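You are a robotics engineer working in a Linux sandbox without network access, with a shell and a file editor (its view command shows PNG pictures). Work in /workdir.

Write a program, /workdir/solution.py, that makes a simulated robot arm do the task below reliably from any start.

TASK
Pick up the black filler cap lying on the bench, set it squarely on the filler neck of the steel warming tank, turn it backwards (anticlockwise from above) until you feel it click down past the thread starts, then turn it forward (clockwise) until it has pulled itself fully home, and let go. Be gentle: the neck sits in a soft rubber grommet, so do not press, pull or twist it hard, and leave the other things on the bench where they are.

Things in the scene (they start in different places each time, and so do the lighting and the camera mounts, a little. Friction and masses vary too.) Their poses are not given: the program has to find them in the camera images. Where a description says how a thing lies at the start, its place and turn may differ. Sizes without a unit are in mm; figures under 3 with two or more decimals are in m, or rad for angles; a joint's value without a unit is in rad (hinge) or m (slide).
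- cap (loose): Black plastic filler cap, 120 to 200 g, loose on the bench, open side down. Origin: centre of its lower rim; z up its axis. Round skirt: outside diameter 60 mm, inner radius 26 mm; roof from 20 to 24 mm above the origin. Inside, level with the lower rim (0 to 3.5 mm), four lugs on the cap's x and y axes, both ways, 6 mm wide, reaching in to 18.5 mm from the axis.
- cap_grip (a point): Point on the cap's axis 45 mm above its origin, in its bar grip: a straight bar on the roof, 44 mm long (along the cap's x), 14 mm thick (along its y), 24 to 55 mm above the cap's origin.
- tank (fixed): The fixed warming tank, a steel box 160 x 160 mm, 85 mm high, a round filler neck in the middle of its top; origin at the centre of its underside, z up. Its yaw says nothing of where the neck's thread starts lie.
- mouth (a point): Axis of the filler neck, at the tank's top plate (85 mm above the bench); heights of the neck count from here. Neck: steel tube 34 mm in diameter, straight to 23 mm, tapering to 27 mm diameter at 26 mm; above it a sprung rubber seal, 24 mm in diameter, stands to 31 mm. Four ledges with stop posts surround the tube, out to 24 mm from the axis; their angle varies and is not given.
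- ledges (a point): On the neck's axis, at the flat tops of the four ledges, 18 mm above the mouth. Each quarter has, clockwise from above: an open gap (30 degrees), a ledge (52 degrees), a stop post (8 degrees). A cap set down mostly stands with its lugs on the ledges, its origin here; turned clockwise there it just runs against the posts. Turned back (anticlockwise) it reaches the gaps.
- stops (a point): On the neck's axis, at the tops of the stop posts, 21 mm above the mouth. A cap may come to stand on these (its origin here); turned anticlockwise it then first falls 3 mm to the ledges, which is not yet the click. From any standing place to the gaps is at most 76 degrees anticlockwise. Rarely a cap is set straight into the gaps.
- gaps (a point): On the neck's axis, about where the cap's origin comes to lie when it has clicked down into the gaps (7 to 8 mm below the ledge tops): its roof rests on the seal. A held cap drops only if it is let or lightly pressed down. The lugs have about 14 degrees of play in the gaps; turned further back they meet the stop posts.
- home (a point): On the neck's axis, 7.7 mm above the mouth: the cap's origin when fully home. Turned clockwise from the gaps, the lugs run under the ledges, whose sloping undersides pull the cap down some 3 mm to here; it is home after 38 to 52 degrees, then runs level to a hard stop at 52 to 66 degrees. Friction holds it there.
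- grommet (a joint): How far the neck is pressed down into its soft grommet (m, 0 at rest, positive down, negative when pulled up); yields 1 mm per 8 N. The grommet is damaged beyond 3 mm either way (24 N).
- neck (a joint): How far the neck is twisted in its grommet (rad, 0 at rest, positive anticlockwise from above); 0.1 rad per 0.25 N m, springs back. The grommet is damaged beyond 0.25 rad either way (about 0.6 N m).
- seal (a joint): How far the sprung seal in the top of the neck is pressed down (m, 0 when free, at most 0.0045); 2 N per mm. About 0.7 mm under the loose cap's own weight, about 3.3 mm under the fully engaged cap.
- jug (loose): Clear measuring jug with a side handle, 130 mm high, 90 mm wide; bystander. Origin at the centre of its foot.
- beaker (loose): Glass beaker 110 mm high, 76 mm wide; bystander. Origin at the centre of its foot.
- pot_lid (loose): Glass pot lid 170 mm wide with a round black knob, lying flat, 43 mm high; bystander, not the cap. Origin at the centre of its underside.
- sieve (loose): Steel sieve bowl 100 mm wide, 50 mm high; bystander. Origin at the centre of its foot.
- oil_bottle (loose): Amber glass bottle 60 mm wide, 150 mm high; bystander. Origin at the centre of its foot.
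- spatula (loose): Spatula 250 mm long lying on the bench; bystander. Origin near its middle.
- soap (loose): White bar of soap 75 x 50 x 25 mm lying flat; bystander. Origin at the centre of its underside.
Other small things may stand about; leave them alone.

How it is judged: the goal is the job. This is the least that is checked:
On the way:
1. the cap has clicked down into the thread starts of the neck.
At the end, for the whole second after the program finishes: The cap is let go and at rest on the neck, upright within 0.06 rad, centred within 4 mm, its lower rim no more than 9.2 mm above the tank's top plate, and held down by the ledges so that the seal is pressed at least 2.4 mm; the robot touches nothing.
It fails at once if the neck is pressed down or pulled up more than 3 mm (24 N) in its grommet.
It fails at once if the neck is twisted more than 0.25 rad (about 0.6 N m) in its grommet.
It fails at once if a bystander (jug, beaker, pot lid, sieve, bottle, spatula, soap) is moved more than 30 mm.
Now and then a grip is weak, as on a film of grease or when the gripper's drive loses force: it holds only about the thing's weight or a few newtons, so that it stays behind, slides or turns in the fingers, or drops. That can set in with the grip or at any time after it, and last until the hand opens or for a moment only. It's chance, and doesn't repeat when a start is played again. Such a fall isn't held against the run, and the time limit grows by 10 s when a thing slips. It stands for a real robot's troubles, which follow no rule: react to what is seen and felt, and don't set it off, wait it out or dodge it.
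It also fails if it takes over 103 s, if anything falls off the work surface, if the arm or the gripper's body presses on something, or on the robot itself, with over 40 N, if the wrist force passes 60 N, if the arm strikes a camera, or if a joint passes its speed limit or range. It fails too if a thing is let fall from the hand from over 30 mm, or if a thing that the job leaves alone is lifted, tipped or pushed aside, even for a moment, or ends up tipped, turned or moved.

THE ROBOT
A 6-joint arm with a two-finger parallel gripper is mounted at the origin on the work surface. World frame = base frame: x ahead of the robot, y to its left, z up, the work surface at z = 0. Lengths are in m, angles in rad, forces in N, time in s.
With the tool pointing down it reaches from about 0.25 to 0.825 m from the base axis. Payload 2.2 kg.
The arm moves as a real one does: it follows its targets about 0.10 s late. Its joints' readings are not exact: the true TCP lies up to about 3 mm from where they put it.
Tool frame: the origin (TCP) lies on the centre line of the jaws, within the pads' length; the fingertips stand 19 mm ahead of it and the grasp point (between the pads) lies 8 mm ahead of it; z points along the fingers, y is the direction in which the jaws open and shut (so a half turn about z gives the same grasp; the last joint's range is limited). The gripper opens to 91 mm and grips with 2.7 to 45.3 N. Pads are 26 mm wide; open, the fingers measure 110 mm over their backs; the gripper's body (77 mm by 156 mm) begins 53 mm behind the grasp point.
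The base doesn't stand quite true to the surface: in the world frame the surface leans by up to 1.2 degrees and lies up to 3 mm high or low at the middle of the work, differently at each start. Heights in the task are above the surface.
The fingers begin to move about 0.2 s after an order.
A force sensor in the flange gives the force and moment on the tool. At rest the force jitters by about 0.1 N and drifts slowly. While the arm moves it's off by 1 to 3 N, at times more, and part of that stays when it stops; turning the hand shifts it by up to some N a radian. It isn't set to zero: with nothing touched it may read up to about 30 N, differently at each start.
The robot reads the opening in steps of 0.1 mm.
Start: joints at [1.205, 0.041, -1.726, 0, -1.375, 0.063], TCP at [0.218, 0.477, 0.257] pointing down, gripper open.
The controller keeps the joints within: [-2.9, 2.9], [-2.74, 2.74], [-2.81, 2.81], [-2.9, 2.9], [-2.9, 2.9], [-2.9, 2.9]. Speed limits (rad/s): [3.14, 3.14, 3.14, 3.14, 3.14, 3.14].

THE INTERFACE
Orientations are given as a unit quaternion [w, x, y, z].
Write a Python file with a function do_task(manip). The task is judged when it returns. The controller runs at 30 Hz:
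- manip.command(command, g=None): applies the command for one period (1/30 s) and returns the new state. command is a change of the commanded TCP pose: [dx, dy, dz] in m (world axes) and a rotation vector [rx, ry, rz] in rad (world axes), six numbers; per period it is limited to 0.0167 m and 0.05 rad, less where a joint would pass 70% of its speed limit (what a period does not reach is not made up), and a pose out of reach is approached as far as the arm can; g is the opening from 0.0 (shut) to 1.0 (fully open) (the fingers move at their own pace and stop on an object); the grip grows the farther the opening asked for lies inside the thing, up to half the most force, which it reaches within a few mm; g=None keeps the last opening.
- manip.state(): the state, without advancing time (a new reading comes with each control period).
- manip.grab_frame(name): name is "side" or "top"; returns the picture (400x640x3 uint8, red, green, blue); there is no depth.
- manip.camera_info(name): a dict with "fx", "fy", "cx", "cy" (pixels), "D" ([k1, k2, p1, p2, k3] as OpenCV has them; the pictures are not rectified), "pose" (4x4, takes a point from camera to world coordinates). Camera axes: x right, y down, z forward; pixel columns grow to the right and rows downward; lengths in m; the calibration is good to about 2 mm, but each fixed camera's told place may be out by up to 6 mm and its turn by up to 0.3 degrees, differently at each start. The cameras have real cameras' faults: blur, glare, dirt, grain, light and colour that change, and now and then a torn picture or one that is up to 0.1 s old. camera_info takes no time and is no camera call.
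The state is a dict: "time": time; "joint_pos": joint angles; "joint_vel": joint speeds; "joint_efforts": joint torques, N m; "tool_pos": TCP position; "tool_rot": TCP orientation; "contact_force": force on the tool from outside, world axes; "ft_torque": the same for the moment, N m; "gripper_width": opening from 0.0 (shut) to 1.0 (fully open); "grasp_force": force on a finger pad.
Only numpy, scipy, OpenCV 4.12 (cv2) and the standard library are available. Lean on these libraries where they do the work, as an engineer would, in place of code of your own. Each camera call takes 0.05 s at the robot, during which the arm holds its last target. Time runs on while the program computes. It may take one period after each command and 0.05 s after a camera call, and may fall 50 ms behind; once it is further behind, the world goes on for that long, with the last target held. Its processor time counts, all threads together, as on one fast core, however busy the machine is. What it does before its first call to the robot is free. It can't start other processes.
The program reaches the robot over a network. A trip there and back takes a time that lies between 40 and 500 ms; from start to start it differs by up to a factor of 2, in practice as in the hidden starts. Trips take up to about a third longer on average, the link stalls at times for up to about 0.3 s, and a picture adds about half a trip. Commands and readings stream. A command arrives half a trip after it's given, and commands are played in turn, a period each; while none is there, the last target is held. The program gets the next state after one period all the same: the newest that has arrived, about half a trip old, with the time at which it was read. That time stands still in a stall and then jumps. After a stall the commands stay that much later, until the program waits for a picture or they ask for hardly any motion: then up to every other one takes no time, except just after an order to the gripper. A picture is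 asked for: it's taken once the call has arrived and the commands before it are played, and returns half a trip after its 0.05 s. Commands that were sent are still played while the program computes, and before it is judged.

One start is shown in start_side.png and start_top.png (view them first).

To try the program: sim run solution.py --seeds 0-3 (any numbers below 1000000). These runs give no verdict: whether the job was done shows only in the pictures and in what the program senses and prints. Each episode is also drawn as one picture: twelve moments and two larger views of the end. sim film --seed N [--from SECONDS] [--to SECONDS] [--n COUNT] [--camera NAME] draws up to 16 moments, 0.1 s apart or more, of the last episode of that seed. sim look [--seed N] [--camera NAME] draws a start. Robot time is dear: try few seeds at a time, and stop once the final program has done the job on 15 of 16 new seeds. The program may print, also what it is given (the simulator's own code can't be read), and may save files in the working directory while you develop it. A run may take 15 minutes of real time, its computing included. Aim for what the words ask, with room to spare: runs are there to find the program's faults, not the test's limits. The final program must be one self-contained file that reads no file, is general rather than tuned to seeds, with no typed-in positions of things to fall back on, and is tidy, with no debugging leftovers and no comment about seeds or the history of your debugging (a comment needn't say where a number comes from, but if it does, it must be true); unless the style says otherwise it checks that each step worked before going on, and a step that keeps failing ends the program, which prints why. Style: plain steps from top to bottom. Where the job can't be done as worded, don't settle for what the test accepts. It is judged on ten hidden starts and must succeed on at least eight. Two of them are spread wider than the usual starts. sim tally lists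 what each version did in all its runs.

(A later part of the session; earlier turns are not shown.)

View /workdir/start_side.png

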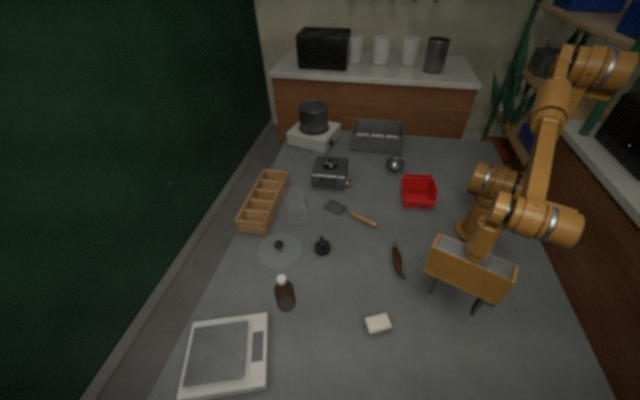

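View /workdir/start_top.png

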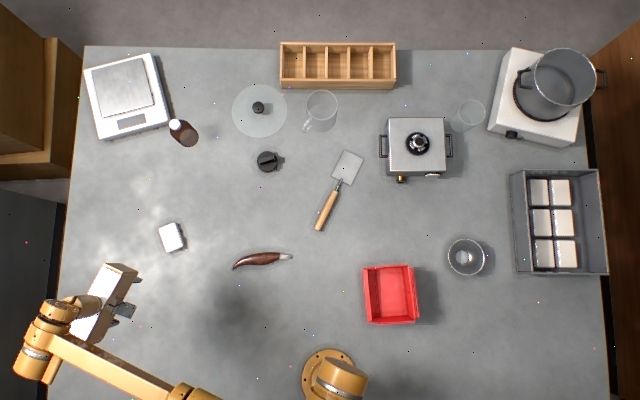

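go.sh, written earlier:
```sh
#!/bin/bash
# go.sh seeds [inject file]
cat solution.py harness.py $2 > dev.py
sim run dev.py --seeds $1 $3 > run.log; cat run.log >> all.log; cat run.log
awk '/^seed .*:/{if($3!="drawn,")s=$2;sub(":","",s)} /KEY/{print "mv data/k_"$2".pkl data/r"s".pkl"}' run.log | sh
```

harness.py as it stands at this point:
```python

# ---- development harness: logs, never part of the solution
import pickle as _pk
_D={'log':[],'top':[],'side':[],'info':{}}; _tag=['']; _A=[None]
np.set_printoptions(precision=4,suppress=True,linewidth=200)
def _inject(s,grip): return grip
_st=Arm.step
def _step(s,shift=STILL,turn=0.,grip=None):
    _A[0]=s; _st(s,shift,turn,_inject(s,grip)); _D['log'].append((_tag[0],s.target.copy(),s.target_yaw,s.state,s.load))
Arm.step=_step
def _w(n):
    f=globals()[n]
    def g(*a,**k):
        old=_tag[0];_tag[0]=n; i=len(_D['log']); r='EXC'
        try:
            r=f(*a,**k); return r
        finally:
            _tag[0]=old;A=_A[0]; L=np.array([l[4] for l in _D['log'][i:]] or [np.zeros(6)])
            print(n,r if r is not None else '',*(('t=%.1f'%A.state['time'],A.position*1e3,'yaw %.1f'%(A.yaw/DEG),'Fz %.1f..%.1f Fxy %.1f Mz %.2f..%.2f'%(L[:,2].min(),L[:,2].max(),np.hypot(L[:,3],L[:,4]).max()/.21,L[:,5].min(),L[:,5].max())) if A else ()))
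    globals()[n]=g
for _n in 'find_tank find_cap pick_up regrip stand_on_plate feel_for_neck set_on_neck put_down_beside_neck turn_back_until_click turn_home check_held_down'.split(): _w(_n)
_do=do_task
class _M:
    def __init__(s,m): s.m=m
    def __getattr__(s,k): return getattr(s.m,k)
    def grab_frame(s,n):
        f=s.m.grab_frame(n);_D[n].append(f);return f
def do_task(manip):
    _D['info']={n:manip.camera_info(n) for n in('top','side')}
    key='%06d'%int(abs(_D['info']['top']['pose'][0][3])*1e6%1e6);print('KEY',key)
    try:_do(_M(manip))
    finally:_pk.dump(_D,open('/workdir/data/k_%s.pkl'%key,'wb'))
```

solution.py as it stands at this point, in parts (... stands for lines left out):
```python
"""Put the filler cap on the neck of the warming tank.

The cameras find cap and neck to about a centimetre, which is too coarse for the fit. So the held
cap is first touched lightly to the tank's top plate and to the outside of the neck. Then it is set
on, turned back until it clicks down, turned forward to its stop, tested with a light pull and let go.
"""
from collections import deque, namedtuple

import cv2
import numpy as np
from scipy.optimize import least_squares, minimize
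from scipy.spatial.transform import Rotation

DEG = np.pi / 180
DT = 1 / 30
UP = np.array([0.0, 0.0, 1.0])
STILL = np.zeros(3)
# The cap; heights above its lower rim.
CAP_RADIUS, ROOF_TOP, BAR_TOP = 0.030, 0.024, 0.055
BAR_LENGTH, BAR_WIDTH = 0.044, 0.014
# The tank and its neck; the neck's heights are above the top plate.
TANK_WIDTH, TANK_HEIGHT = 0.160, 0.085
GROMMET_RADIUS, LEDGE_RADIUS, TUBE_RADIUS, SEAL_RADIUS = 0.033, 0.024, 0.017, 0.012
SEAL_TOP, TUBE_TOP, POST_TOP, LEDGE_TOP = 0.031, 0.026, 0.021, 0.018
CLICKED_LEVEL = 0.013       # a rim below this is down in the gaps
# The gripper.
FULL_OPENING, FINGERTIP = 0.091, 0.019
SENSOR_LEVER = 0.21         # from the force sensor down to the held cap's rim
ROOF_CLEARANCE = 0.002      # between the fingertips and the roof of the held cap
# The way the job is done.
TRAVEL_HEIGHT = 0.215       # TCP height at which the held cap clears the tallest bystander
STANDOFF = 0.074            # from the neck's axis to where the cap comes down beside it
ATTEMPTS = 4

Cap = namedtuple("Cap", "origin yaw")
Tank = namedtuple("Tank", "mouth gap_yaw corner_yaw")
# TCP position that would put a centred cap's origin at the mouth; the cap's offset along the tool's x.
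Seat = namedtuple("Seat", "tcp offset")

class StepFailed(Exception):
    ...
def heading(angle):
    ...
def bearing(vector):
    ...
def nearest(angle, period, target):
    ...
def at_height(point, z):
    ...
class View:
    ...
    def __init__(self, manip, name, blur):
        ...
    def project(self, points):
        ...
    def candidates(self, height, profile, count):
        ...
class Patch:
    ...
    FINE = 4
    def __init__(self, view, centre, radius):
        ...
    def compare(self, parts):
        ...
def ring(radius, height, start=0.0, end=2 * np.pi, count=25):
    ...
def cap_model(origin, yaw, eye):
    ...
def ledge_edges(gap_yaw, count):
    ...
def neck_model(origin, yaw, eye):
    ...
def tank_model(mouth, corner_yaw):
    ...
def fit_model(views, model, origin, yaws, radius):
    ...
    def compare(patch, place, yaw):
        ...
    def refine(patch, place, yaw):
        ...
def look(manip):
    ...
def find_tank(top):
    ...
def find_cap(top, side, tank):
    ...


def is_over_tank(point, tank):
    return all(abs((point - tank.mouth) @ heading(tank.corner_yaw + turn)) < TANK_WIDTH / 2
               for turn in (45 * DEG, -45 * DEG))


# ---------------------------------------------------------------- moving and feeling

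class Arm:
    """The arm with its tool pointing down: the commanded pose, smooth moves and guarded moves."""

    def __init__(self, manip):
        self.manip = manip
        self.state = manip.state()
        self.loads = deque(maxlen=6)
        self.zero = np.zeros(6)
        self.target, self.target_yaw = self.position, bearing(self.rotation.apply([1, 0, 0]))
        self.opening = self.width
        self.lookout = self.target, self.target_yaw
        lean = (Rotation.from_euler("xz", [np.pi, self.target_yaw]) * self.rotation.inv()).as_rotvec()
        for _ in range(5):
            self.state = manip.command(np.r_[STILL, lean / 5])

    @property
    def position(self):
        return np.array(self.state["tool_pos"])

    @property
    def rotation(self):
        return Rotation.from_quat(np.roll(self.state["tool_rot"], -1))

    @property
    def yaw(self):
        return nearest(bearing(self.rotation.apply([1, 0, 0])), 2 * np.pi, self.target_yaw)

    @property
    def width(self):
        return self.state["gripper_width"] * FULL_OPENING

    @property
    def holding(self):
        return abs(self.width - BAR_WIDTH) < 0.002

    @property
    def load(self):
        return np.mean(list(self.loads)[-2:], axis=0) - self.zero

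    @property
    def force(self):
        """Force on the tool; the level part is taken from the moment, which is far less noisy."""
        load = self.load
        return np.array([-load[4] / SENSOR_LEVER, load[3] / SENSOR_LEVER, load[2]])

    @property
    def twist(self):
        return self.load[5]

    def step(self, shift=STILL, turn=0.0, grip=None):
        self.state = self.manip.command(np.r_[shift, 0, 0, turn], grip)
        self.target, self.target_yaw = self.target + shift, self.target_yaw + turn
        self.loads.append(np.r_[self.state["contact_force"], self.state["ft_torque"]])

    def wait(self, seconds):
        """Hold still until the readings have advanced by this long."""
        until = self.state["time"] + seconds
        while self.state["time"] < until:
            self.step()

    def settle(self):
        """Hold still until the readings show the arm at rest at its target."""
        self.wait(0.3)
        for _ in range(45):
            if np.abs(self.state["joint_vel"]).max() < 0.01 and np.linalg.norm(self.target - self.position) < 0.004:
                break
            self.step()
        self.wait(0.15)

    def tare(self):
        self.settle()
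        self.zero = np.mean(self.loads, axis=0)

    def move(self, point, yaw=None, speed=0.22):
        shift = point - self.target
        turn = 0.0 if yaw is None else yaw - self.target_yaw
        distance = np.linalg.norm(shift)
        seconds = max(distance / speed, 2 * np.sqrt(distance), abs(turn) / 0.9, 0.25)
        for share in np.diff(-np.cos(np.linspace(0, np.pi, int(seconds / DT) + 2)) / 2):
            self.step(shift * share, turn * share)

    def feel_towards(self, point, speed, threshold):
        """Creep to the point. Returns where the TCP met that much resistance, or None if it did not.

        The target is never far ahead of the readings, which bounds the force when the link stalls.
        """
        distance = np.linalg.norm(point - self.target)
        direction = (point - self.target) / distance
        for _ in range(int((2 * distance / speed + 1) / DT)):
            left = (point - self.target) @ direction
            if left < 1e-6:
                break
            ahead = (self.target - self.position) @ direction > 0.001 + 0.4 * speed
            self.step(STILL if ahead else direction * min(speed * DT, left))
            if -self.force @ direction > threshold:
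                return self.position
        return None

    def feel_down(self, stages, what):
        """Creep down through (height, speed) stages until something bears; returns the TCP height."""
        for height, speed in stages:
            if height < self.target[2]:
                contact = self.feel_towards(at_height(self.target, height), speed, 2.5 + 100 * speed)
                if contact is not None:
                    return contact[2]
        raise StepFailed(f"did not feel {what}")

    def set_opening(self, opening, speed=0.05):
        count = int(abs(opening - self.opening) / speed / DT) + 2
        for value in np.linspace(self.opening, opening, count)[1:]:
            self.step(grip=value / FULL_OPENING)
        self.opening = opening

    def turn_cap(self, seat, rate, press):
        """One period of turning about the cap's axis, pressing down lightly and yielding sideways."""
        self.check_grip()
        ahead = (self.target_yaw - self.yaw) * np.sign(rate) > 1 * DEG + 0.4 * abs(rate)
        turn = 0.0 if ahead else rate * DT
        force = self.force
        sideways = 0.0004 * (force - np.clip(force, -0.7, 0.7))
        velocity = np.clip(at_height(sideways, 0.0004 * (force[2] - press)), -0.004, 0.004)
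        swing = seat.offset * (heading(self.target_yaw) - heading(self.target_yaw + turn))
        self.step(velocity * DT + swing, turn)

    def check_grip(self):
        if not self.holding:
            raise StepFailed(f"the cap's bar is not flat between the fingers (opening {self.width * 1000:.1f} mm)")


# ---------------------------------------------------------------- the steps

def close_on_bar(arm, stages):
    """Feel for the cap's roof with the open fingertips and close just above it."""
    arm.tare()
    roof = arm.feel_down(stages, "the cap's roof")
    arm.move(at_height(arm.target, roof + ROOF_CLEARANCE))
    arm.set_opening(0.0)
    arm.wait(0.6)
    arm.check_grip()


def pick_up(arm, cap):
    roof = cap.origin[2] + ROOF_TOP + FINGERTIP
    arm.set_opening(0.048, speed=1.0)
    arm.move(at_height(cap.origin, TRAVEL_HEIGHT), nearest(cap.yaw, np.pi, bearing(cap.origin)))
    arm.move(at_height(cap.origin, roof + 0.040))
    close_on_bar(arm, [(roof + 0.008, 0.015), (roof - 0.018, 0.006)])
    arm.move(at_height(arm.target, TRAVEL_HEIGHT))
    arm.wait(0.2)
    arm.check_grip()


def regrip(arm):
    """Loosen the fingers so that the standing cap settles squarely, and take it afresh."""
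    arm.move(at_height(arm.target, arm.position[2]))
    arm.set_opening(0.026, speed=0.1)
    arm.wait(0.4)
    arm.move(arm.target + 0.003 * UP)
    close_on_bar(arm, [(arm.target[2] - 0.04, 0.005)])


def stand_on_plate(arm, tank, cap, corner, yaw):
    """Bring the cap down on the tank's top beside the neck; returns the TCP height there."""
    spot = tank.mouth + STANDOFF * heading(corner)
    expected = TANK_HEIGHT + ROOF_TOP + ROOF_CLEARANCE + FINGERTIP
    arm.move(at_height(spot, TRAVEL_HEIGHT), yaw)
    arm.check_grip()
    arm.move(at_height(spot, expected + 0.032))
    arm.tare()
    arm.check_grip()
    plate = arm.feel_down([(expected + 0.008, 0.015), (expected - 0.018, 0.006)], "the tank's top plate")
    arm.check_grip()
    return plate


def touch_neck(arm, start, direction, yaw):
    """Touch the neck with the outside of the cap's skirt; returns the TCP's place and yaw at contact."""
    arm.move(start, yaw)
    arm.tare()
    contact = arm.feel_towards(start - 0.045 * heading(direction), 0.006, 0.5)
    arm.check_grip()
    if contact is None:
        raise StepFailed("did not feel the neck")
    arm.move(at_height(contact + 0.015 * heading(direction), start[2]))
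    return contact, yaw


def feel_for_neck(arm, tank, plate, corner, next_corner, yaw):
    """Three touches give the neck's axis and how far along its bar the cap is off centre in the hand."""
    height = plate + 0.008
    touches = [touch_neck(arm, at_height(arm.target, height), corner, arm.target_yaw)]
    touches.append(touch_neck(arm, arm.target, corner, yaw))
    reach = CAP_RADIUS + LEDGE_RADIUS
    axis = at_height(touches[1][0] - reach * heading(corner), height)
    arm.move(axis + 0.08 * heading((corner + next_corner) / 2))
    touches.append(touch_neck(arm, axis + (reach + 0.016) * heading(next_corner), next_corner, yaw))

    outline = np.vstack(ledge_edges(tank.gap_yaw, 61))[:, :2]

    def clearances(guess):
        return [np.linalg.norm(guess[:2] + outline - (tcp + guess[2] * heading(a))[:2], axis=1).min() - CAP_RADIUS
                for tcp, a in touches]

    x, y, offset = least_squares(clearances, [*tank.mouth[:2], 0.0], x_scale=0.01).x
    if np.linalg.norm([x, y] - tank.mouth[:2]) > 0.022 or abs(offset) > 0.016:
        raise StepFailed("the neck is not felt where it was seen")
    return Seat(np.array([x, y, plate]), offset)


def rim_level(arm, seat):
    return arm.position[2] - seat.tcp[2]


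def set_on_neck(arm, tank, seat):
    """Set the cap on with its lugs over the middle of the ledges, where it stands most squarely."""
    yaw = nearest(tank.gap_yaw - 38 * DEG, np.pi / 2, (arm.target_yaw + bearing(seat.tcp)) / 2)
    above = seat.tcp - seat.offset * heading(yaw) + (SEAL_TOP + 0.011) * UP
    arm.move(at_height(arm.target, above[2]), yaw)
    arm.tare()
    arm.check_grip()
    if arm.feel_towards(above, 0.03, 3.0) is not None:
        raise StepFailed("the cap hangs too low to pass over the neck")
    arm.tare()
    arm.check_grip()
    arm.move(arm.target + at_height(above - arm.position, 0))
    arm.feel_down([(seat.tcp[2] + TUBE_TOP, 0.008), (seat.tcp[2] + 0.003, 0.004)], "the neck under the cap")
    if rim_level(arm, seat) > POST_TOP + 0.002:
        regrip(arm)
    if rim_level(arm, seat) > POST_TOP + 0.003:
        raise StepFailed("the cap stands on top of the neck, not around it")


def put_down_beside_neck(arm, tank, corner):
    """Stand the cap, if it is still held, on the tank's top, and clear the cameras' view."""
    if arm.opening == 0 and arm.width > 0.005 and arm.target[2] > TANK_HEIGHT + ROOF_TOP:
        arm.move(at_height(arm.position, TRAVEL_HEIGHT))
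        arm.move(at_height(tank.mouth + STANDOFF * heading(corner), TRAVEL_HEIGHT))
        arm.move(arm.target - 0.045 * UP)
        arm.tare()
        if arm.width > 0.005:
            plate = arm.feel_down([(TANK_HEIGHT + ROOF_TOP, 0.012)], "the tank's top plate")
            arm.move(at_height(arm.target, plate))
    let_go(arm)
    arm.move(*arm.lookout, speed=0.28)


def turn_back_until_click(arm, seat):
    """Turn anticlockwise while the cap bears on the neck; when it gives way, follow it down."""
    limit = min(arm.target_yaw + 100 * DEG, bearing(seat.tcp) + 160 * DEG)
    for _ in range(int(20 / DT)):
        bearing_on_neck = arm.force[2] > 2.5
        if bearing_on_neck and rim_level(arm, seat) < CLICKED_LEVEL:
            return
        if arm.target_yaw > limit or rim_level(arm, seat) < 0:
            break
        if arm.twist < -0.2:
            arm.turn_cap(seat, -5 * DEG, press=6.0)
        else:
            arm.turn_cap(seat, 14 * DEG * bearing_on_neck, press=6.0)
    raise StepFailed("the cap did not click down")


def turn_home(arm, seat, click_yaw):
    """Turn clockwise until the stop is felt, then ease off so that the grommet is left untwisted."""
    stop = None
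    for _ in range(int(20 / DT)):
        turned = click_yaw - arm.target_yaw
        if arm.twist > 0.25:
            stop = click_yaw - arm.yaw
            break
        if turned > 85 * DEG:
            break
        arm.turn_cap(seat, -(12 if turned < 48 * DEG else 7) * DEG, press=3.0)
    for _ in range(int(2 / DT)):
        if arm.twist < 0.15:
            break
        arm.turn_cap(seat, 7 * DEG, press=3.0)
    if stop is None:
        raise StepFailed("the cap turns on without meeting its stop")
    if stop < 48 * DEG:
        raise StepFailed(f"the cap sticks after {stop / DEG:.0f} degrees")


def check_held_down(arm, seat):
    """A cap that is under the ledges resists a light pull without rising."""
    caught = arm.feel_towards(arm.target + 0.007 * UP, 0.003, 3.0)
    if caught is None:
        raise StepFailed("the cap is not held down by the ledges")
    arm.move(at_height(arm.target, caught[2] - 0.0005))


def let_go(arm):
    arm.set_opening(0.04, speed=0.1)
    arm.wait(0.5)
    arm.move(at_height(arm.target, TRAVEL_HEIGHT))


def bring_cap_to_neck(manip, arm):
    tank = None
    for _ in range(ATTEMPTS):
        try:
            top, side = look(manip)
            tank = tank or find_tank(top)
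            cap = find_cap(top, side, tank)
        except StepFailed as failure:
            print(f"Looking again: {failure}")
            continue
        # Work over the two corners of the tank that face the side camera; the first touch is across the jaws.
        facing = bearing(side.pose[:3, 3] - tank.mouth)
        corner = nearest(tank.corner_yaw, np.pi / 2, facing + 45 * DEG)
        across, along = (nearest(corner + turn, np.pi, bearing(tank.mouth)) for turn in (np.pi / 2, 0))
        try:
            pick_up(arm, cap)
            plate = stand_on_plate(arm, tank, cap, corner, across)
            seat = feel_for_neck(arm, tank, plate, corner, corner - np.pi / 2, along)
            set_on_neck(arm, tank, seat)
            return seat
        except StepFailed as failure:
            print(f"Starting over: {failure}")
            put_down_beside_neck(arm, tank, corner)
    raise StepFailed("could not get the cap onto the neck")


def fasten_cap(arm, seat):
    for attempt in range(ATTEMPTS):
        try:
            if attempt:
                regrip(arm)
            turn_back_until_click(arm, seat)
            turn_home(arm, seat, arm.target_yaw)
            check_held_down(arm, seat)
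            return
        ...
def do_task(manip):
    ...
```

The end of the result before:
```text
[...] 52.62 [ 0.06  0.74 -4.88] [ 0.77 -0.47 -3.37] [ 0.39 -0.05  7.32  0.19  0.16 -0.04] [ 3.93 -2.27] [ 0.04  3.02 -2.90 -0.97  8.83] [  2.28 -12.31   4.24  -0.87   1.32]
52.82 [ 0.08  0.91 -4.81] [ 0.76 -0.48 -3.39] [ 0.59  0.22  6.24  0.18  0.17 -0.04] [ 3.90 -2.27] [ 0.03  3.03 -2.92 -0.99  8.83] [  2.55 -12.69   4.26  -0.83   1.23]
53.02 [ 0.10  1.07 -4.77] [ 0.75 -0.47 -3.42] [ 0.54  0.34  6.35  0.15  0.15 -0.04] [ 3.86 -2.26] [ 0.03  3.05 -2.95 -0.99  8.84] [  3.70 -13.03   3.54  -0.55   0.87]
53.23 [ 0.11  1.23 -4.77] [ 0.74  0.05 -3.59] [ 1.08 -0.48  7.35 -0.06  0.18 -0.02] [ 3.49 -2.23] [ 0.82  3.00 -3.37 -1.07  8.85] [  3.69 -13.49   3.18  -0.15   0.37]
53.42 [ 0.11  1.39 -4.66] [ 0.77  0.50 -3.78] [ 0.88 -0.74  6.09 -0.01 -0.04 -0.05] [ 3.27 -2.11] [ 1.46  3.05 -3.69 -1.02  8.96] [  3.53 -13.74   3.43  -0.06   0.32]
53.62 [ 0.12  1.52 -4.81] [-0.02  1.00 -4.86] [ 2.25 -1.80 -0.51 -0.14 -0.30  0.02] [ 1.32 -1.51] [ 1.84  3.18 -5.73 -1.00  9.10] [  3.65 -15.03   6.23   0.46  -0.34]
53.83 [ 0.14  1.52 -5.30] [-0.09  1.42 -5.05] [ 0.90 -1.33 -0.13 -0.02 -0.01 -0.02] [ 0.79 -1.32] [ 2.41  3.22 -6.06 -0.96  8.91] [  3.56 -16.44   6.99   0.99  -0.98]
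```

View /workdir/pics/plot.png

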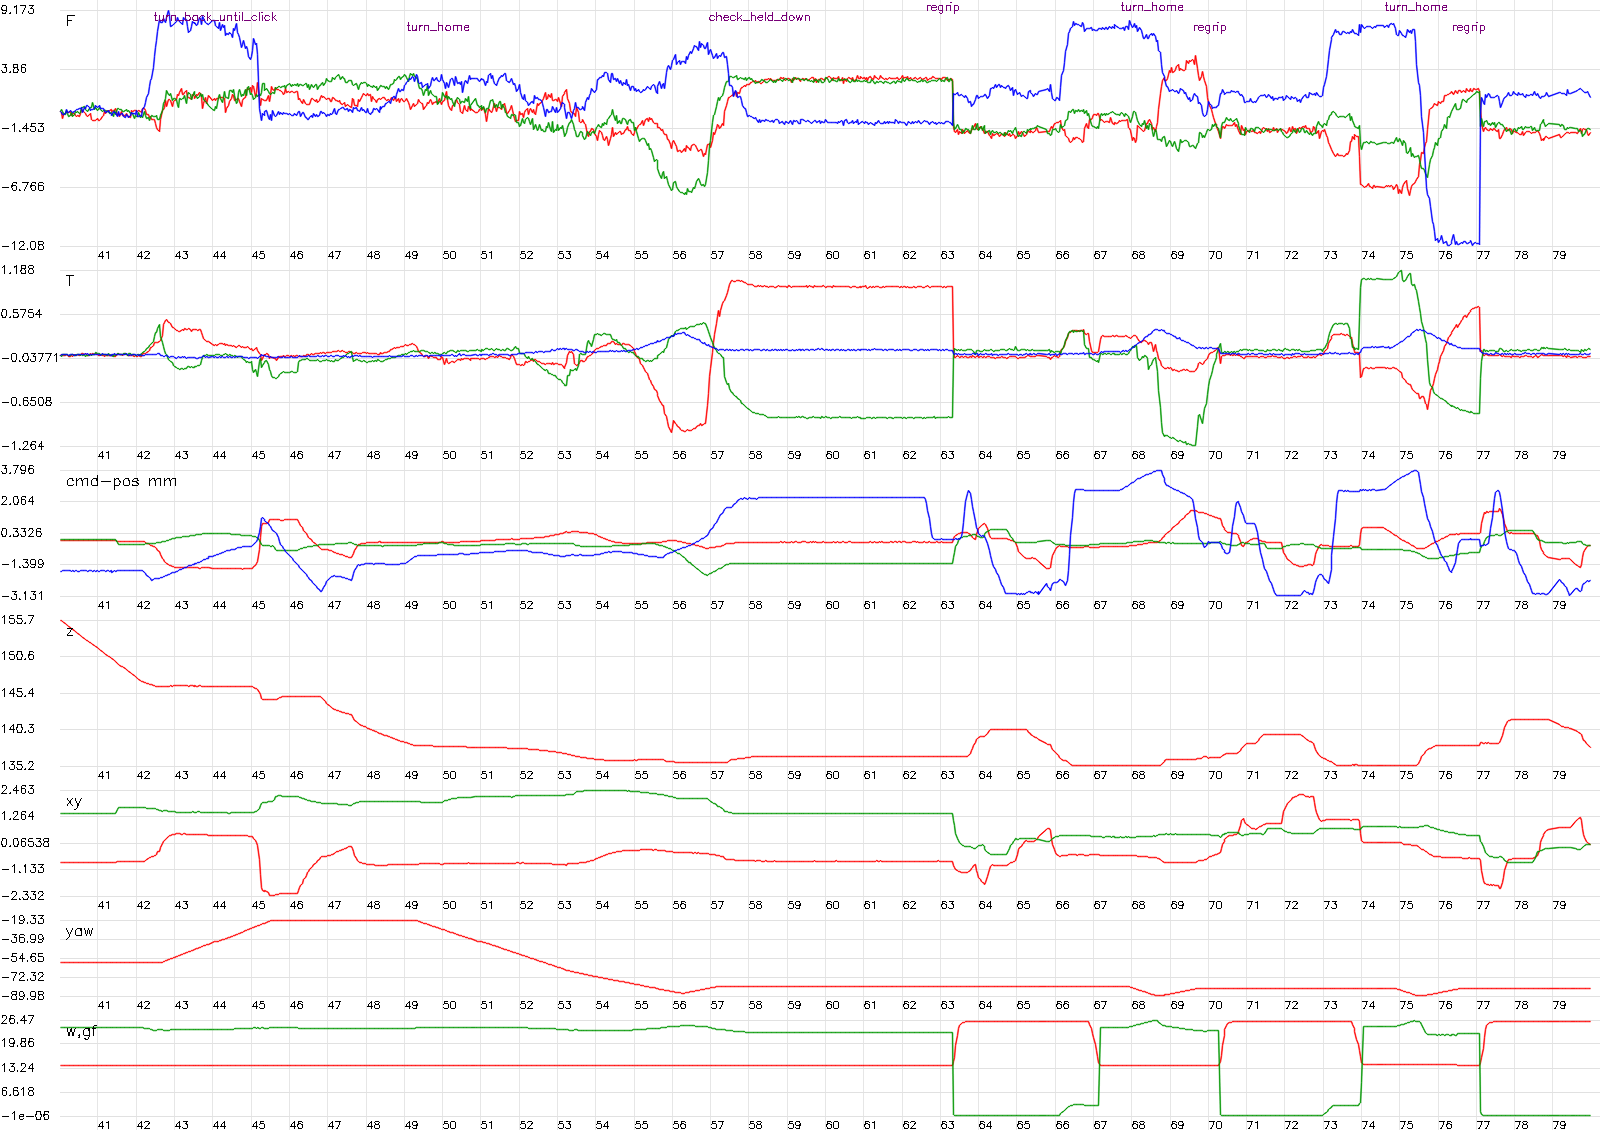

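```bash
cd /workdir; python3 - <<'E'
s=open('solution.py').read()
head=s[:s.index('# ---------------------------------------------------------------- moving and feeling')]
head=head.replace("turned forward to its stop, tested with a light pull and let go.","turned forward to its stop and let go.")
head=head.replace("CLICKED_LEVEL = 0.013 ","CLICKED_LEVEL = 0.0115").replace("ROOF_CLEARANCE = 0.002 ","ROOF_CLEARANCE = 0.003 ")
body='''# ---------------------------------------------------------------- moving and feeling

class Arm:
    """The arm with its tool pointing down: the commanded pose, smooth moves and guarded moves."""

    def __init__(self, manip):
        self.manip = manip
        self.state = manip.state()
        self.loads = deque(maxlen=6)
        self.zero = np.zeros(6)
        self.target, self.target_yaw = self.position, bearing(self.rotation.apply([1, 0, 0]))
        self.opening = self.width
        self.lookout = self.target, self.target_yaw
        lean = (Rotation.from_euler("xz", [np.pi, self.target_yaw]) * self.rotation.inv()).as_rotvec()
        for _ in range(5):
            self.state = manip.command(np.r_[STILL, lean / 5])

    @property
    def position(self):
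        return np.array(self.state["tool_pos"])

    @property
    def rotation(self):
        return Rotation.from_quat(np.roll(self.state["tool_rot"], -1))

    @property
    def yaw(self):
        return nearest(bearing(self.rotation.apply([1, 0, 0])), 2 * np.pi, self.target_yaw)

    @property
    def width(self):
        return self.state["gripper_width"] * FULL_OPENING

    @property
    def holds_something(self):
        return self.opening == 0 and self.width > 0.005

    @property
    def holds_well(self):
        return abs(self.width - BAR_WIDTH) < 0.0015 and self.state["grasp_force"] > 8

    @property
    def load(self):
        return np.mean(list(self.loads)[-2:], axis=0) - self.zero

    @property
    def force(self):
        """Force on the tool; the level part is taken from the moment, which is far less noisy."""
        load = self.load
        return np.array([-load[4] / SENSOR_LEVER, load[3] / SENSOR_LEVER, load[2]])

    @property
    def twist(self):
        return self.load[5]

    def step(self, shift=STILL, turn=0.0, grip=None):
        self.state = self.manip.command(np.r_[shift, 0, 0, turn], grip)
        self.target, self.target_yaw = self.target + shift, self.target_yaw + turn
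        self.loads.append(np.r_[self.state["contact_force"], self.state["ft_torque"]])

    def wait(self, seconds, until=lambda: False):
        """Hold still until the readings have advanced by this long, or meet the condition."""
        end = self.state["time"] + seconds
        while self.state["time"] < end and not until():
            self.step()

    def move(self, point, yaw=None, speed=0.22):
        shift = point - self.target
        turn = 0.0 if yaw is None else yaw - self.target_yaw
        distance = np.linalg.norm(shift)
        seconds = max(distance / speed, 2 * np.sqrt(distance), abs(turn) / 0.9, 0.25)
        for share in np.diff(-np.cos(np.linspace(0, np.pi, int(seconds / DT) + 2)) / 2):
            self.step(shift * share, turn * share)

    def creep(self, direction, speed):
        """One slow step, never far ahead of the readings: that bounds the force when the link stalls."""
        ahead = (self.target - self.position) @ direction > LOST_MOTION + 0.3 * speed
        self.step(STILL if ahead else direction * speed * DT)

    def feel(self, direction, stages, threshold):
        """Creep through (distance, speed) stages. Returns where the TCP met resistance, or None."""
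        start, began, calm = self.target, self.state["time"], 0
        while calm < self.loads.maxlen and self.state["time"] < began + 2:
            self.creep(direction, 0.005 if (self.target - start) @ direction < 0.003 else 0.0)
            slow = np.abs(self.state["joint_vel"]).max() < 0.06
            calm = calm + 1 if slow and self.state["time"] > began + 0.25 else 0
        self.zero = np.mean(self.loads, axis=0)
        for distance, speed in stages:
            end = self.state["time"] + 2 * distance / speed + 2
            while (self.target - start) @ direction < distance and self.state["time"] < end:
                self.creep(direction, speed)
                if -self.force @ direction > threshold + 60 * speed:
                    return self.position
        return None

    def feel_down(self, stages, what):
        """Creep down through (height, speed) stages until something bears; returns the TCP's height."""
        contact = self.feel(-UP, [(self.target[2] - height, speed) for height, speed in stages], 2.8)
        if contact is None:
            raise StepFailed(f"did not feel {what}")
        return contact[2]

    def set_opening(self, opening, speed):
        count = int(abs(opening - self.opening) / speed / DT) + 2
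        for value in np.linspace(self.opening, opening, count)[1:]:
            self.step(grip=value / FULL_OPENING)
        self.opening = opening

    def turn_cap(self, seat, rate, least_press):
        """One period of turning about the cap's axis, sinking or rising to keep the pressure light."""
        ahead = (self.target_yaw - self.yaw) * np.sign(rate) > 1 * DEG + 0.4 * abs(rate)
        turn = 0.0 if ahead else rate * DT
        shift = seat.offset * (heading(self.target_yaw) - heading(self.target_yaw + turn))
        lead = self.target[2] - self.position[2]
        if self.force[2] < least_press and lead > -LOST_MOTION:
            shift -= 0.004 * DT * UP
        elif self.force[2] > MOST_PRESS and lead < LOST_MOTION:
            shift += 0.003 * DT * UP
        self.step(shift, turn)

    def check_grip(self):
        if not self.holds_well:
            raise StepFailed(f"the cap's bar is not held well (opening {self.width * 1000:.1f} mm, "
                             f"grip {self.state['grasp_force']:.0f} N)")


# ---------------------------------------------------------------- the steps

def close_on_bar(arm, stages):
    """Feel for the cap's roof with the open fingertips and close just above it."""
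    roof = arm.feel_down(stages, "the cap's roof")
    arm.move(at_height(arm.target, roof + ROOF_CLEARANCE + 0.001))
    arm.set_opening(0.0, speed=0.05)
    arm.wait(1.0, until=lambda: arm.holds_well)
    arm.wait(0.2)
    arm.move(at_height(arm.target, arm.position[2]))
    if not arm.holds_well:
        open_fingers(arm, 0.048)
        raise StepFailed("did not get a firm grip on the cap's bar")


def open_fingers(arm, opening):
    arm.set_opening(max(opening, min(arm.width + 0.01, FULL_OPENING)), speed=1.0)
    arm.wait(1.0, until=lambda: arm.width > arm.opening - 0.005)


def let_go(arm):
    if arm.opening == 0:
        open_fingers(arm, 0.034)
    arm.move(at_height(arm.target, TRAVEL_HEIGHT))


def regrip(arm):
    """Loosen the fingers so that the standing cap settles squarely, and take it afresh."""
    open_fingers(arm, 0.028)
    arm.move(at_height(arm.target, arm.position[2] + 0.005))
    close_on_bar(arm, [(arm.target[2] - 0.04, 0.005)])


def pick_up(arm, cap):
    roof = cap.origin[2] + ROOF_TOP + FINGERTIP
    arm.set_opening(0.048, speed=1.0)
    arm.move(at_height(cap.origin, TRAVEL_HEIGHT), nearest(cap.yaw, np.pi, bearing(cap.origin)))
    arm.move(at_height(cap.origin, roof + 0.038))
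    close_on_bar(arm, [(roof + 0.008, 0.018), (roof - 0.02, 0.006)])
    arm.move(at_height(arm.target, TRAVEL_HEIGHT))
    arm.wait(0.2)
    arm.check_grip()


def lower_onto_plate(arm, tank, corner, yaw):
    """Bring the cap down on the tank's top beside the neck; returns the TCP's height there."""
    spot = tank.mouth + STANDOFF * heading(corner)
    expected = TANK_HEIGHT + ROOF_TOP + ROOF_CLEARANCE + FINGERTIP
    for height in (TRAVEL_HEIGHT, expected + 0.03):
        arm.move(at_height(spot, height), yaw)
        if not arm.holds_something:
            raise StepFailed("the cap slipped out on the way")
    return arm.feel_down([(expected + 0.008, 0.018), (expected - 0.02, 0.007)], "the tank's top plate")


def touch_neck(arm, start, direction, yaw):
    """Touch the neck with the outside of the cap's skirt; returns the TCP's place and yaw at contact."""
    arm.move(start, yaw)
    contact = arm.feel(-heading(direction), [(0.042, 0.007)], 0.9)
    if contact is None:
        raise StepFailed("did not feel the neck")
    arm.move(at_height(contact + 0.014 * heading(direction), start[2]))
    arm.check_grip()
    return contact, yaw


def feel_for_neck(arm, tank, plate, corner, yaw):
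    """Three touches give the neck's axis and how far along its bar the cap is off centre in the hand."""
    height, reach, next_corner = plate + 0.008, CAP_RADIUS + LEDGE_RADIUS, corner - np.pi / 2
    first = touch_neck(arm, at_height(arm.target, height), corner, arm.target_yaw)
    second = touch_neck(arm, arm.target, corner, yaw)
    axis = at_height(second[0] - reach * heading(corner), height)
    arm.move(axis + 0.08 * heading((corner + next_corner) / 2))
    third = touch_neck(arm, axis + (reach + 0.016) * heading(next_corner), next_corner, yaw)

    outline = np.vstack(ledge_edges(tank.gap_yaw, 61))[:, :2]

    def clearances(guess):
        return [np.linalg.norm(guess[:2] + outline - (tcp + guess[2] * heading(a))[:2], axis=1).min() - CAP_RADIUS
                for tcp, a in (first, second, third)]

    x, y, offset = least_squares(clearances, [*tank.mouth[:2], 0.0], x_scale=0.01).x
    if np.linalg.norm([x, y] - tank.mouth[:2]) > 0.022 or abs(offset) > 0.016:
        raise StepFailed("the neck is not felt where it was seen")
    return Seat(np.array([x, y, plate]), offset)


def rim_level(arm, seat):
    return arm.position[2] - seat.tcp[2]


def set_on_neck(arm, tank, seat):
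    """Set the cap on with its lugs over the ledges, where it stands most squarely."""
    yaw = nearest(tank.gap_yaw - 35 * DEG, np.pi / 2, (arm.target_yaw + bearing(seat.tcp)) / 2)
    above = seat.tcp - seat.offset * heading(yaw) + (SEAL_TOP + 0.011) * UP
    arm.move(at_height(arm.target, above[2]), yaw)
    distance = np.linalg.norm(above - arm.target)
    if arm.feel((above - arm.target) / distance, [(distance - 0.008, 0.04)], 1.0) is not None:
        raise StepFailed("the cap hangs too low to pass over the neck")
    arm.move(above)
    arm.check_grip()
    arm.feel_down([(seat.tcp[2] + TUBE_TOP - 0.002, 0.008), (seat.tcp[2], 0.004)], "the neck under the cap")
    if rim_level(arm, seat) > POST_TOP + 0.001:
        regrip(arm)
    if rim_level(arm, seat) > POST_TOP + 0.003:
        raise StepFailed("the cap stands on top of the neck, not around it")


def turn_back_until_click(arm, seat, gap_yaw):
    """Turn anticlockwise while the cap bears on the neck; when it gives way, follow it down.

    A cap that is down already, as after a new grip, is turned back to where the gaps were seen.
    """
    stood_high = rim_level(arm, seat) > CLICKED_LEVEL
    limit = min(arm.target_yaw + 100 * DEG, bearing(seat.tcp) + 160 * DEG)
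    end = arm.state["time"] + 16
    while arm.state["time"] < end and arm.target_yaw < limit and rim_level(arm, seat) > -0.002:
        arm.check_grip()
        bears, blocked = arm.force[2] > 3.0, arm.twist < -0.2
        if bears and rim_level(arm, seat) < CLICKED_LEVEL and (stood_high or blocked or arm.target_yaw > gap_yaw):
            return
        if blocked:
            arm.turn_cap(seat, -7 * DEG, least_press=6.0)
        else:
            arm.turn_cap(seat, 13 * DEG if bears else 0.0, least_press=3.5)
    raise StepFailed("the cap did not click down")


def turn_home(arm, seat):
    """Turn clockwise until the stop is felt, then ease off so that the grommet is left untwisted."""
    click_yaw, end = arm.target_yaw, arm.state["time"] + 16
    while arm.twist < 0.24 and arm.holds_well and arm.target_yaw > click_yaw - 82 * DEG and arm.state["time"] < end:
        near_stop = arm.target_yaw < click_yaw - 50 * DEG or arm.twist > 0.15
        arm.turn_cap(seat, (-7 if near_stop else -12) * DEG, least_press=-2.0)
    turned, stopped, held = click_yaw - arm.yaw, arm.twist >= 0.24, arm.holds_well
    for _ in range(15):
        arm.turn_cap(seat, 12 * DEG, least_press=-2.0)
    if not held:
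        raise StepFailed("the grip gave way while turning the cap home")
    if not stopped:
        raise StepFailed("the cap turns on without meeting its stop")
    if turned < 48 * DEG or rim_level(arm, seat) > CLICKED_LEVEL:
        raise StepFailed(f"the cap sticks after {turned / DEG:.0f} degrees")


def bring_cap_to_neck(manip, arm):
    tank = None
    for _ in range(ATTEMPTS):
        try:
            top, side = look(manip)
            tank = tank or find_tank(top)
            cap = find_cap(top, side, tank)
        except StepFailed as failure:
            print(f"Looking again: {failure}")
            continue
        # Work over the two corners of the tank that face the side camera; the first touch is across the jaws.
        facing = bearing(side.pose[:3, 3] - tank.mouth)
        corner = nearest(tank.corner_yaw, np.pi / 2, facing + 45 * DEG)
        across, along = (nearest(corner + turn, np.pi, bearing(tank.mouth)) for turn in (np.pi / 2, 0))
        try:
            pick_up(arm, cap)
            plate = lower_onto_plate(arm, tank, corner, across)
            seat = feel_for_neck(arm, tank, plate, corner, along)
            set_on_neck(arm, tank, seat)
            return tank, seat
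        except StepFailed as failure:
            print(f"Starting over: {failure}")
        if arm.holds_something:
            arm.move(at_height(arm.position, TRAVEL_HEIGHT))
            with suppress(StepFailed):
                lower_onto_plate(arm, tank, corner, arm.target_yaw)
        let_go(arm)
        arm.move(*arm.lookout, speed=0.28)
        arm.wait(0.2)
    raise StepFailed("could not get the cap onto the neck")


def fasten_cap(arm, tank, seat):
    gap_yaw = nearest(tank.gap_yaw, np.pi / 2, arm.target_yaw + 35 * DEG)
    for attempt in range(ATTEMPTS):
        try:
            if attempt:
                regrip(arm)
            turn_back_until_click(arm, seat, gap_yaw)
            turn_home(arm, seat)
            return
        except StepFailed as failure:
            print(f"Taking a new grip: {failure}")
    raise StepFailed("could not fasten the cap")


def do_task(manip):
    arm = Arm(manip)
    try:
        tank, seat = bring_cap_to_neck(manip, arm)
        fasten_cap(arm, tank, seat)
        print("The cap is home.")
    except StepFailed as failure:
        print(f"Giving up: {failure}")
    let_go(arm)
    arm.wait(0.3)
'''
head=head.replace("from collections import deque, namedtuple\n","from collections import deque, namedtuple\nfrom contextlib import suppress\n")
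head=head.replace("# The gripper.\n","# The arm and its gripper.\nLOST_MOTION = 0.003         # how far the target can move before the sticking joints follow\n")
head=head.replace("ATTEMPTS = 4","MOST_PRESS = 11.0           # on the neck while turning\nATTEMPTS = 4")
open('solution.py','w').write(head+body)
E
sed -i "s/stand_on_plate feel_for_neck set_on_neck put_down_beside_neck turn_back_until_click turn_home check_held_down/close_on_bar lower_onto_plate feel_for_neck set_on_neck turn_back_until_click turn_home/" harness.py
sed -i 's/print(n,r if r is not None else .., */print(n,str(r).replace("np.float64","").replace("array","") if r is not None else "",/' harness.py
./go.sh 2-7
```

```text
seed 2: ran (56.61 s, 0.72 s of it while the program computed)
  peaks (forces smoothed over 0.04 s; joint_speed as a share of its limit): {'wrist_N': 15.57, 'joint_speed': 0.44}
  printed:
    KEY 270530
    find_tank Tank(mouth=([ 0.4217, -0.1688,  0.085 ]), gap_yaw=(0.20943951023931956), corner_yaw=(0.3665191429188092))
    find_cap Cap(origin=([0.4959, 0.1505, 0.    ]), yaw=(0.10471975511965978))
    close_on_bar  t=10.8 [495.4042 150.5599  48.5105] yaw 6.0 Fz -10.5..12.6 Fxy 4.3 Mz -0.03..0.11
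    pick_up  t=11.8 [496.7229 151.0592 210.837 ] yaw 6.0 Fz -10.6..12.6 Fxy 4.3 Mz -0.04..0.11
    lower_onto_plate 0.12987179998039147 t=16.9 [395.409  -99.3723 129.8718] yaw 21.0 Fz -3.6..3.3 Fxy 0.7 Mz -0.02..0.02
    feel_for_neck Seat(tcp=([ 0.4172, -0.1703,  0.1299]), offset=(-0.00477436498629462)) t=31.6 [ 468.752  -156.6014  139.3201] yaw -69.0 Fz -1.6..16.9 Fxy 12.5 Mz -0.12..0.06
    set_on_neck  t=40.2 [ 421.8449 -172.0573  146.0766] yaw -23.0 Fz -1.8..3.5 Fxy 8.9 Mz -0.11..0.02
    turn_back_until_click  t=46.7 [ 422.0874 -169.0817  137.3594] yaw 11.2 Fz -0.6..13.4 Fxy 4.0 Mz -0.08..0.03
    turn_home  t=53.7 [ 420.2245 -173.9863  135.61  ] yaw -52.3 Fz 1.8..8.3 Fxy 2.3 Mz -0.03..0.31
    The cap is home.
seed 3: ran (53.03 s, 0.75 s of it while the program computed)
  peaks (forces smoothed over 0.04 s; joint_speed as a share of its limit): {'wrist_N': 12.98, 'joint_speed': 0.44}
  printed:
    KEY 259775
    find_tank Tank(mouth=([ 0.5547, -0.2787,  0.085 ]), gap_yaw=(0.8377580409572782), corner_yaw=(0.8901179185171081))
    find_cap Cap(origin=([0.5124, 0.1369, 0.    ]), yaw=(0.9424777960769379))
    close_on_bar  t=11.3 [511.6194 136.8728  44.9486] yaw 54.0 Fz -0.7..12.6 Fxy 2.9 Mz -0.07..0.02
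    pick_up  t=12.3 [513.3738 137.5385 215.0981] yaw 54.0 Fz -3.6..12.6 Fxy 2.9 Mz -0.07..0.02
    lower_onto_plate 0.13077155288731615 t=17.6 [ 497.3838 -231.7571  130.7716] yaw 51.0 Fz -4.3..3.6 Fxy 0.6 Mz -0.01..0.02
    feel_for_neck Seat(tcp=([ 0.5565, -0.2745,  0.1308]), offset=(0.004449248553207845)) t=28.8 [ 586.5354 -231.033   139.8228] yaw -39.0 Fz -1.2..10.3 Fxy 5.2 Mz -0.02..0.05
    set_on_neck  t=36.3 [ 555.8283 -270.0078  148.2243] yaw -77.0 Fz -1.0..3.3 Fxy 3.4 Mz -0.01..0.03
    turn_back_until_click  t=42.8 [ 553.3014 -271.4184  139.5234] yaw -38.0 Fz -0.3..13.2 Fxy 6.6 Mz -0.12..-0.00
    turn_home  t=50.2 [ 557.6066 -269.5962  137.233 ] yaw -104.3 Fz 3.4..9.0 Fxy 3.3 Mz -0.02..0.30
    The cap is home.
seed 4: ran (72.36 s, 0.63 s of it while the program computed)
  peaks (forces smoothed over 0.04 s; joint_speed as a share of its limit): {'wrist_N': 17.91, 'joint_speed': 0.52}
  printed:
    KEY 282461
    find_tank Tank(mouth=([ 0.5993, -0.1177,  0.085 ]), gap_yaw=(0.4188790204786391), corner_yaw=(0.3665191429188092))
    find_cap Cap(origin=([0.6086, 0.0964, 0.    ]), yaw=(2.303834612632515))
    close_on_bar  t=11.4 [607.7904  96.2108  49.186 ] yaw -48.0 Fz -3.7..11.2 Fxy 4.0 Mz -0.10..0.00
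    pick_up  t=12.4 [609.6829  96.5764 213.8146] yaw -48.0 Fz -4.2..11.2 Fxy 4.0 Mz -0.10..0.00
    lower_onto_plate 0.13541228158069296 t=16.9 [573.0102 -48.3484 135.4123] yaw 21.0 Fz -3.4..3.2 Fxy 0.8 Mz -0.09..0.02
    feel_for_neck Seat(tcp=([ 0.6064, -0.1165,  0.1354]), offset=(0.01091550402242728)) t=27.5 [651.9024 -88.1076 144.7877] yaw -68.9 Fz -1.8..12.1 Fxy 7.5 Mz -0.03..0.09
    close_on_bar  t=40.2 [ 595.408  -114.5763  148.0663] yaw -11.0 Fz -1.2..10.3 Fxy 6.1 Mz -0.02..0.01
    regrip  t=40.2 [ 595.408  -114.5763  148.0663] yaw -11.0 Fz -1.2..10.3 Fxy 6.1 Mz -0.02..0.01
    set_on_neck  t=40.2 [ 595.408  -114.5763  148.0663] yaw -11.0 Fz -1.3..10.3 Fxy 7.0 Mz -0.07..0.02
    turn_back_until_click EXC t=56.2 [ 597.6648 -121.2981  143.9478] yaw 26.7 Fz -2.9..8.1 Fxy 8.1 Mz -0.14..0.01
    Taking a new grip: the cap did not click down
    close_on_bar  t=61.2 [ 595.6016 -121.1442  137.1446] yaw 26.7 Fz -0.9..6.2 Fxy 4.6 Mz -0.04..0.01
    regrip  t=61.2 [ 595.6016 -121.1442  137.1446] yaw 26.7 Fz -1.2..6.2 Fxy 8.0 Mz -0.14..0.01
    turn_back_until_click  t=61.2 [ 595.6016 -121.1442  137.1446] yaw 26.7 Fz 0.0..0.0 Fxy 0.0 Mz 0.00..0.00
    turn_home  t=69.4 [ 595.818  -110.4188  136.4273] yaw -33.8 Fz 5.4..16.2 Fxy 7.9 Mz -0.03..0.27
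    The cap is home.
seed 5: ran (75.14 s, 0.67 s of it while the program computed)
  peaks (forces smoothed over 0.04 s; joint_speed as a share of its limit): {'wrist_N': 14.74, 'joint_speed': 0.62}
  printed:
    KEY 274722
    find_tank Tank(mouth=([ 0.5467, -0.0544,  0.085 ]), gap_yaw=(0.3665191429188092), corner_yaw=(0.6283185307179586))
    find_cap Cap(origin=([0.458 , 0.1954, 0.    ]), yaw=(2.827433388230814))
    close_on_bar  t=10.5 [457.7593 195.2663  50.0719] yaw -18.0 Fz -3.1..15.3 Fxy 3.8 Mz -0.07..0.10
    pick_up  t=11.6 [458.9867 195.8204 214.0312] yaw -18.0 Fz -3.1..15.3 Fxy 3.8 Mz -0.07..0.34
    lower_onto_plate 0.13153946532271157 t=16.4 [503.5149   5.8693 131.5395] yaw 36.0 Fz -2.0..3.3 Fxy 1.0 Mz -0.04..0.34
    feel_for_neck Seat(tcp=([ 0.5507, -0.0538,  0.1315]), offset=(-0.0027092351269527855)) t=29.5 [595.3797 -24.3895 140.9869] yaw -53.9 Fz -1.3..5.9 Fxy 7.2 Mz -0.57..0.04
    set_on_neck  t=38.1 [553.2508 -54.3288 146.1609] yaw -14.0 Fz -0.9..3.3 Fxy 7.5 Mz -0.04..0.29
    turn_back_until_click  t=44.0 [553.4246 -52.0991 135.0288] yaw 25.0 Fz -0.4..5.6 Fxy 1.6 Mz 0.00..0.27
    turn_home EXC t=44.5 [553.5694 -52.095  133.6773] yaw 27.0 Fz 3.4..5.2 Fxy 1.9 Mz 0.23..0.27
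    Taking a new grip: the cap sticks after -0 degrees
    close_on_bar  t=48.9 [553.2789 -52.1038 137.1803] yaw 31.0 Fz -3.9..5.7 Fxy 6.9 Mz -0.08..0.28
    regrip  t=48.9 [553.2789 -52.1038 137.1803] yaw 31.0 Fz -3.9..6.5 Fxy 6.9 Mz -0.08..0.28
    turn_back_until_click  t=51.1 [553.6778 -52.1015 133.669 ] yaw 31.0 Fz -5.0..3.2 Fxy 5.6 Mz -0.12..-0.06
    turn_home EXC t=60.7 [553.3992 -55.3247 132.0512] yaw -48.7 Fz 3.5..9.4 Fxy 11.4 Mz -0.32..0.11
    Taking a new grip: the cap turns on without meeting its stop
    close_on_bar EXC t=65.7 [552.7092 -55.1911 137.5653] yaw -45.2 Fz -9.1..7.2 Fxy 6.0 Mz -0.51..0.23
    regrip EXC t=65.7 [552.7092 -55.1911 137.5653] yaw -45.2 Fz -9.1..7.6 Fxy 10.3 Mz -0.51..0.23
    Taking a new grip: did not get a firm grip on the cap's bar
    close_on_bar EXC t=72.7 [552.646  -55.5184 131.7137] yaw -45.2 Fz -5.4..7.6 Fxy 4.3 Mz -0.01..0.09
    regrip EXC t=72.7 [552.646  -55.5184 131.7137] yaw -45.2 Fz -5.4..7.6 Fxy 4.3 Mz -0.01..0.09
    Taking a new grip: did not get a firm grip on the cap's bar
    Giving up: could not fasten the cap
seed 6: ran (52.79 s, 0.78 s of it while the program computed)
  peaks (forces smoothed over 0.04 s; joint_speed as a share of its limit): {'wrist_N': 16.65, 'joint_speed': 0.44}
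  printed:
    KEY 322033
    find_tank Tank(mouth=([ 0.4361, -0.17  ,  0.085 ]), gap_yaw=(0.8901179185171081), corner_yaw=(0.6806784082777885))
    find_cap Cap(origin=([0.4697, 0.21  , 0.    ]), yaw=(0.20943951023931956))
    close_on_bar  t=10.9 [469.7531 210.049   52.1473] yaw 12.0 Fz -1.4..16.1 Fxy 5.0 Mz -0.19..0.15
    pick_up  t=11.9 [470.5071 210.7029 210.2853] yaw 12.0 Fz -3.1..16.1 Fxy 5.0 Mz -0.20..0.15
    lower_onto_plate 0.1370054653896382 t=16.6 [ 389.5934 -112.0386  137.0055] yaw 39.0 Fz -3.4..4.1 Fxy 1.0 Mz -0.02..0.11
    feel_for_neck Seat(tcp=([ 0.4389, -0.1668,  0.137 ]), offset=(0.00389616190964677)) t=28.6 [ 478.0767 -130.3489  146.4902] yaw -50.9 Fz -1.9..17.2 Fxy 12.8 Mz -0.13..0.09
    set_on_neck  t=36.7 [ 438.1239 -162.7802  153.182 ] yaw -74.0 Fz -2.9..3.5 Fxy 10.6 Mz -0.04..0.10
    turn_back_until_click  t=42.9 [ 435.822  -164.3246  144.4232] yaw -33.3 Fz -0.7..12.3 Fxy 6.1 Mz -0.19..-0.01
    turn_home  t=49.8 [ 438.0224 -161.6427  141.4767] yaw -95.4 Fz 3.7..12.9 Fxy 5.0 Mz -0.12..0.32
    The cap is home.
seed 7: ran (54.44 s, 0.62 s of it while the program computed)
  peaks (forces smoothed over 0.04 s; joint_speed as a share of its limit): {'wrist_N': 14.16, 'joint_speed': 0.57}
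  printed:
    KEY 247563
    find_tank Tank(mouth=([ 0.5275, -0.1306,  0.085 ]), gap_yaw=(0.0), corner_yaw=(0.5235987755982988))
    find_cap Cap(origin=([0.555 , 0.1914, 0.    ]), yaw=(2.0943951023931953))
    close_on_bar  t=11.4 [554.2995 190.9927  51.4979] yaw -60.0 Fz -0.9..13.5 Fxy 3.3 Mz -0.12..0.07
    pick_up  t=12.6 [555.8105 191.5479 196.5011] yaw -60.0 Fz -3.5..13.5 Fxy 3.3 Mz -0.12..0.07
    lower_onto_plate 0.13252838197039127 t=18.1 [490.659  -66.0427 132.5284] yaw 30.0 Fz -3.4..4.4 Fxy 0.6 Mz -0.02..0.05
    feel_for_neck Seat(tcp=([ 0.5303, -0.1293,  0.1325]), offset=(-0.0009347374936424321)) t=30.6 [ 576.9259 -103.1107  141.9273] yaw -60.0 Fz -1.4..14.0 Fxy 9.7 Mz -0.07..0.04
    set_on_neck  t=38.8 [ 531.3902 -129.7062  148.3922] yaw -35.0 Fz -1.4..3.5 Fxy 7.2 Mz -0.03..0.02
    turn_back_until_click  t=44.0 [ 531.5381 -128.9612  139.1344] yaw 1.4 Fz -0.8..10.3 Fxy 2.2 Mz -0.04..0.05
    turn_home  t=51.4 [ 531.3315 -129.1702  137.4406] yaw -65.0 Fz 3.3..8.6 Fxy 5.2 Mz 0.02..0.31
    The cap is home.
seed 2 drawn, picture: /workdir/pics/film_21_2.png
seed 3 drawn, picture: /workdir/pics/film_21_3.png
seed 4 drawn, picture: /workdir/pics/film_21_4.png
seed 5 drawn, picture: /workdir/pics/film_21_5.png
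seed 6 drawn, picture: /workdir/pics/film_21_6.png
seed 7 drawn, picture: /workdir/pics/film_21_7.png
6 run
```

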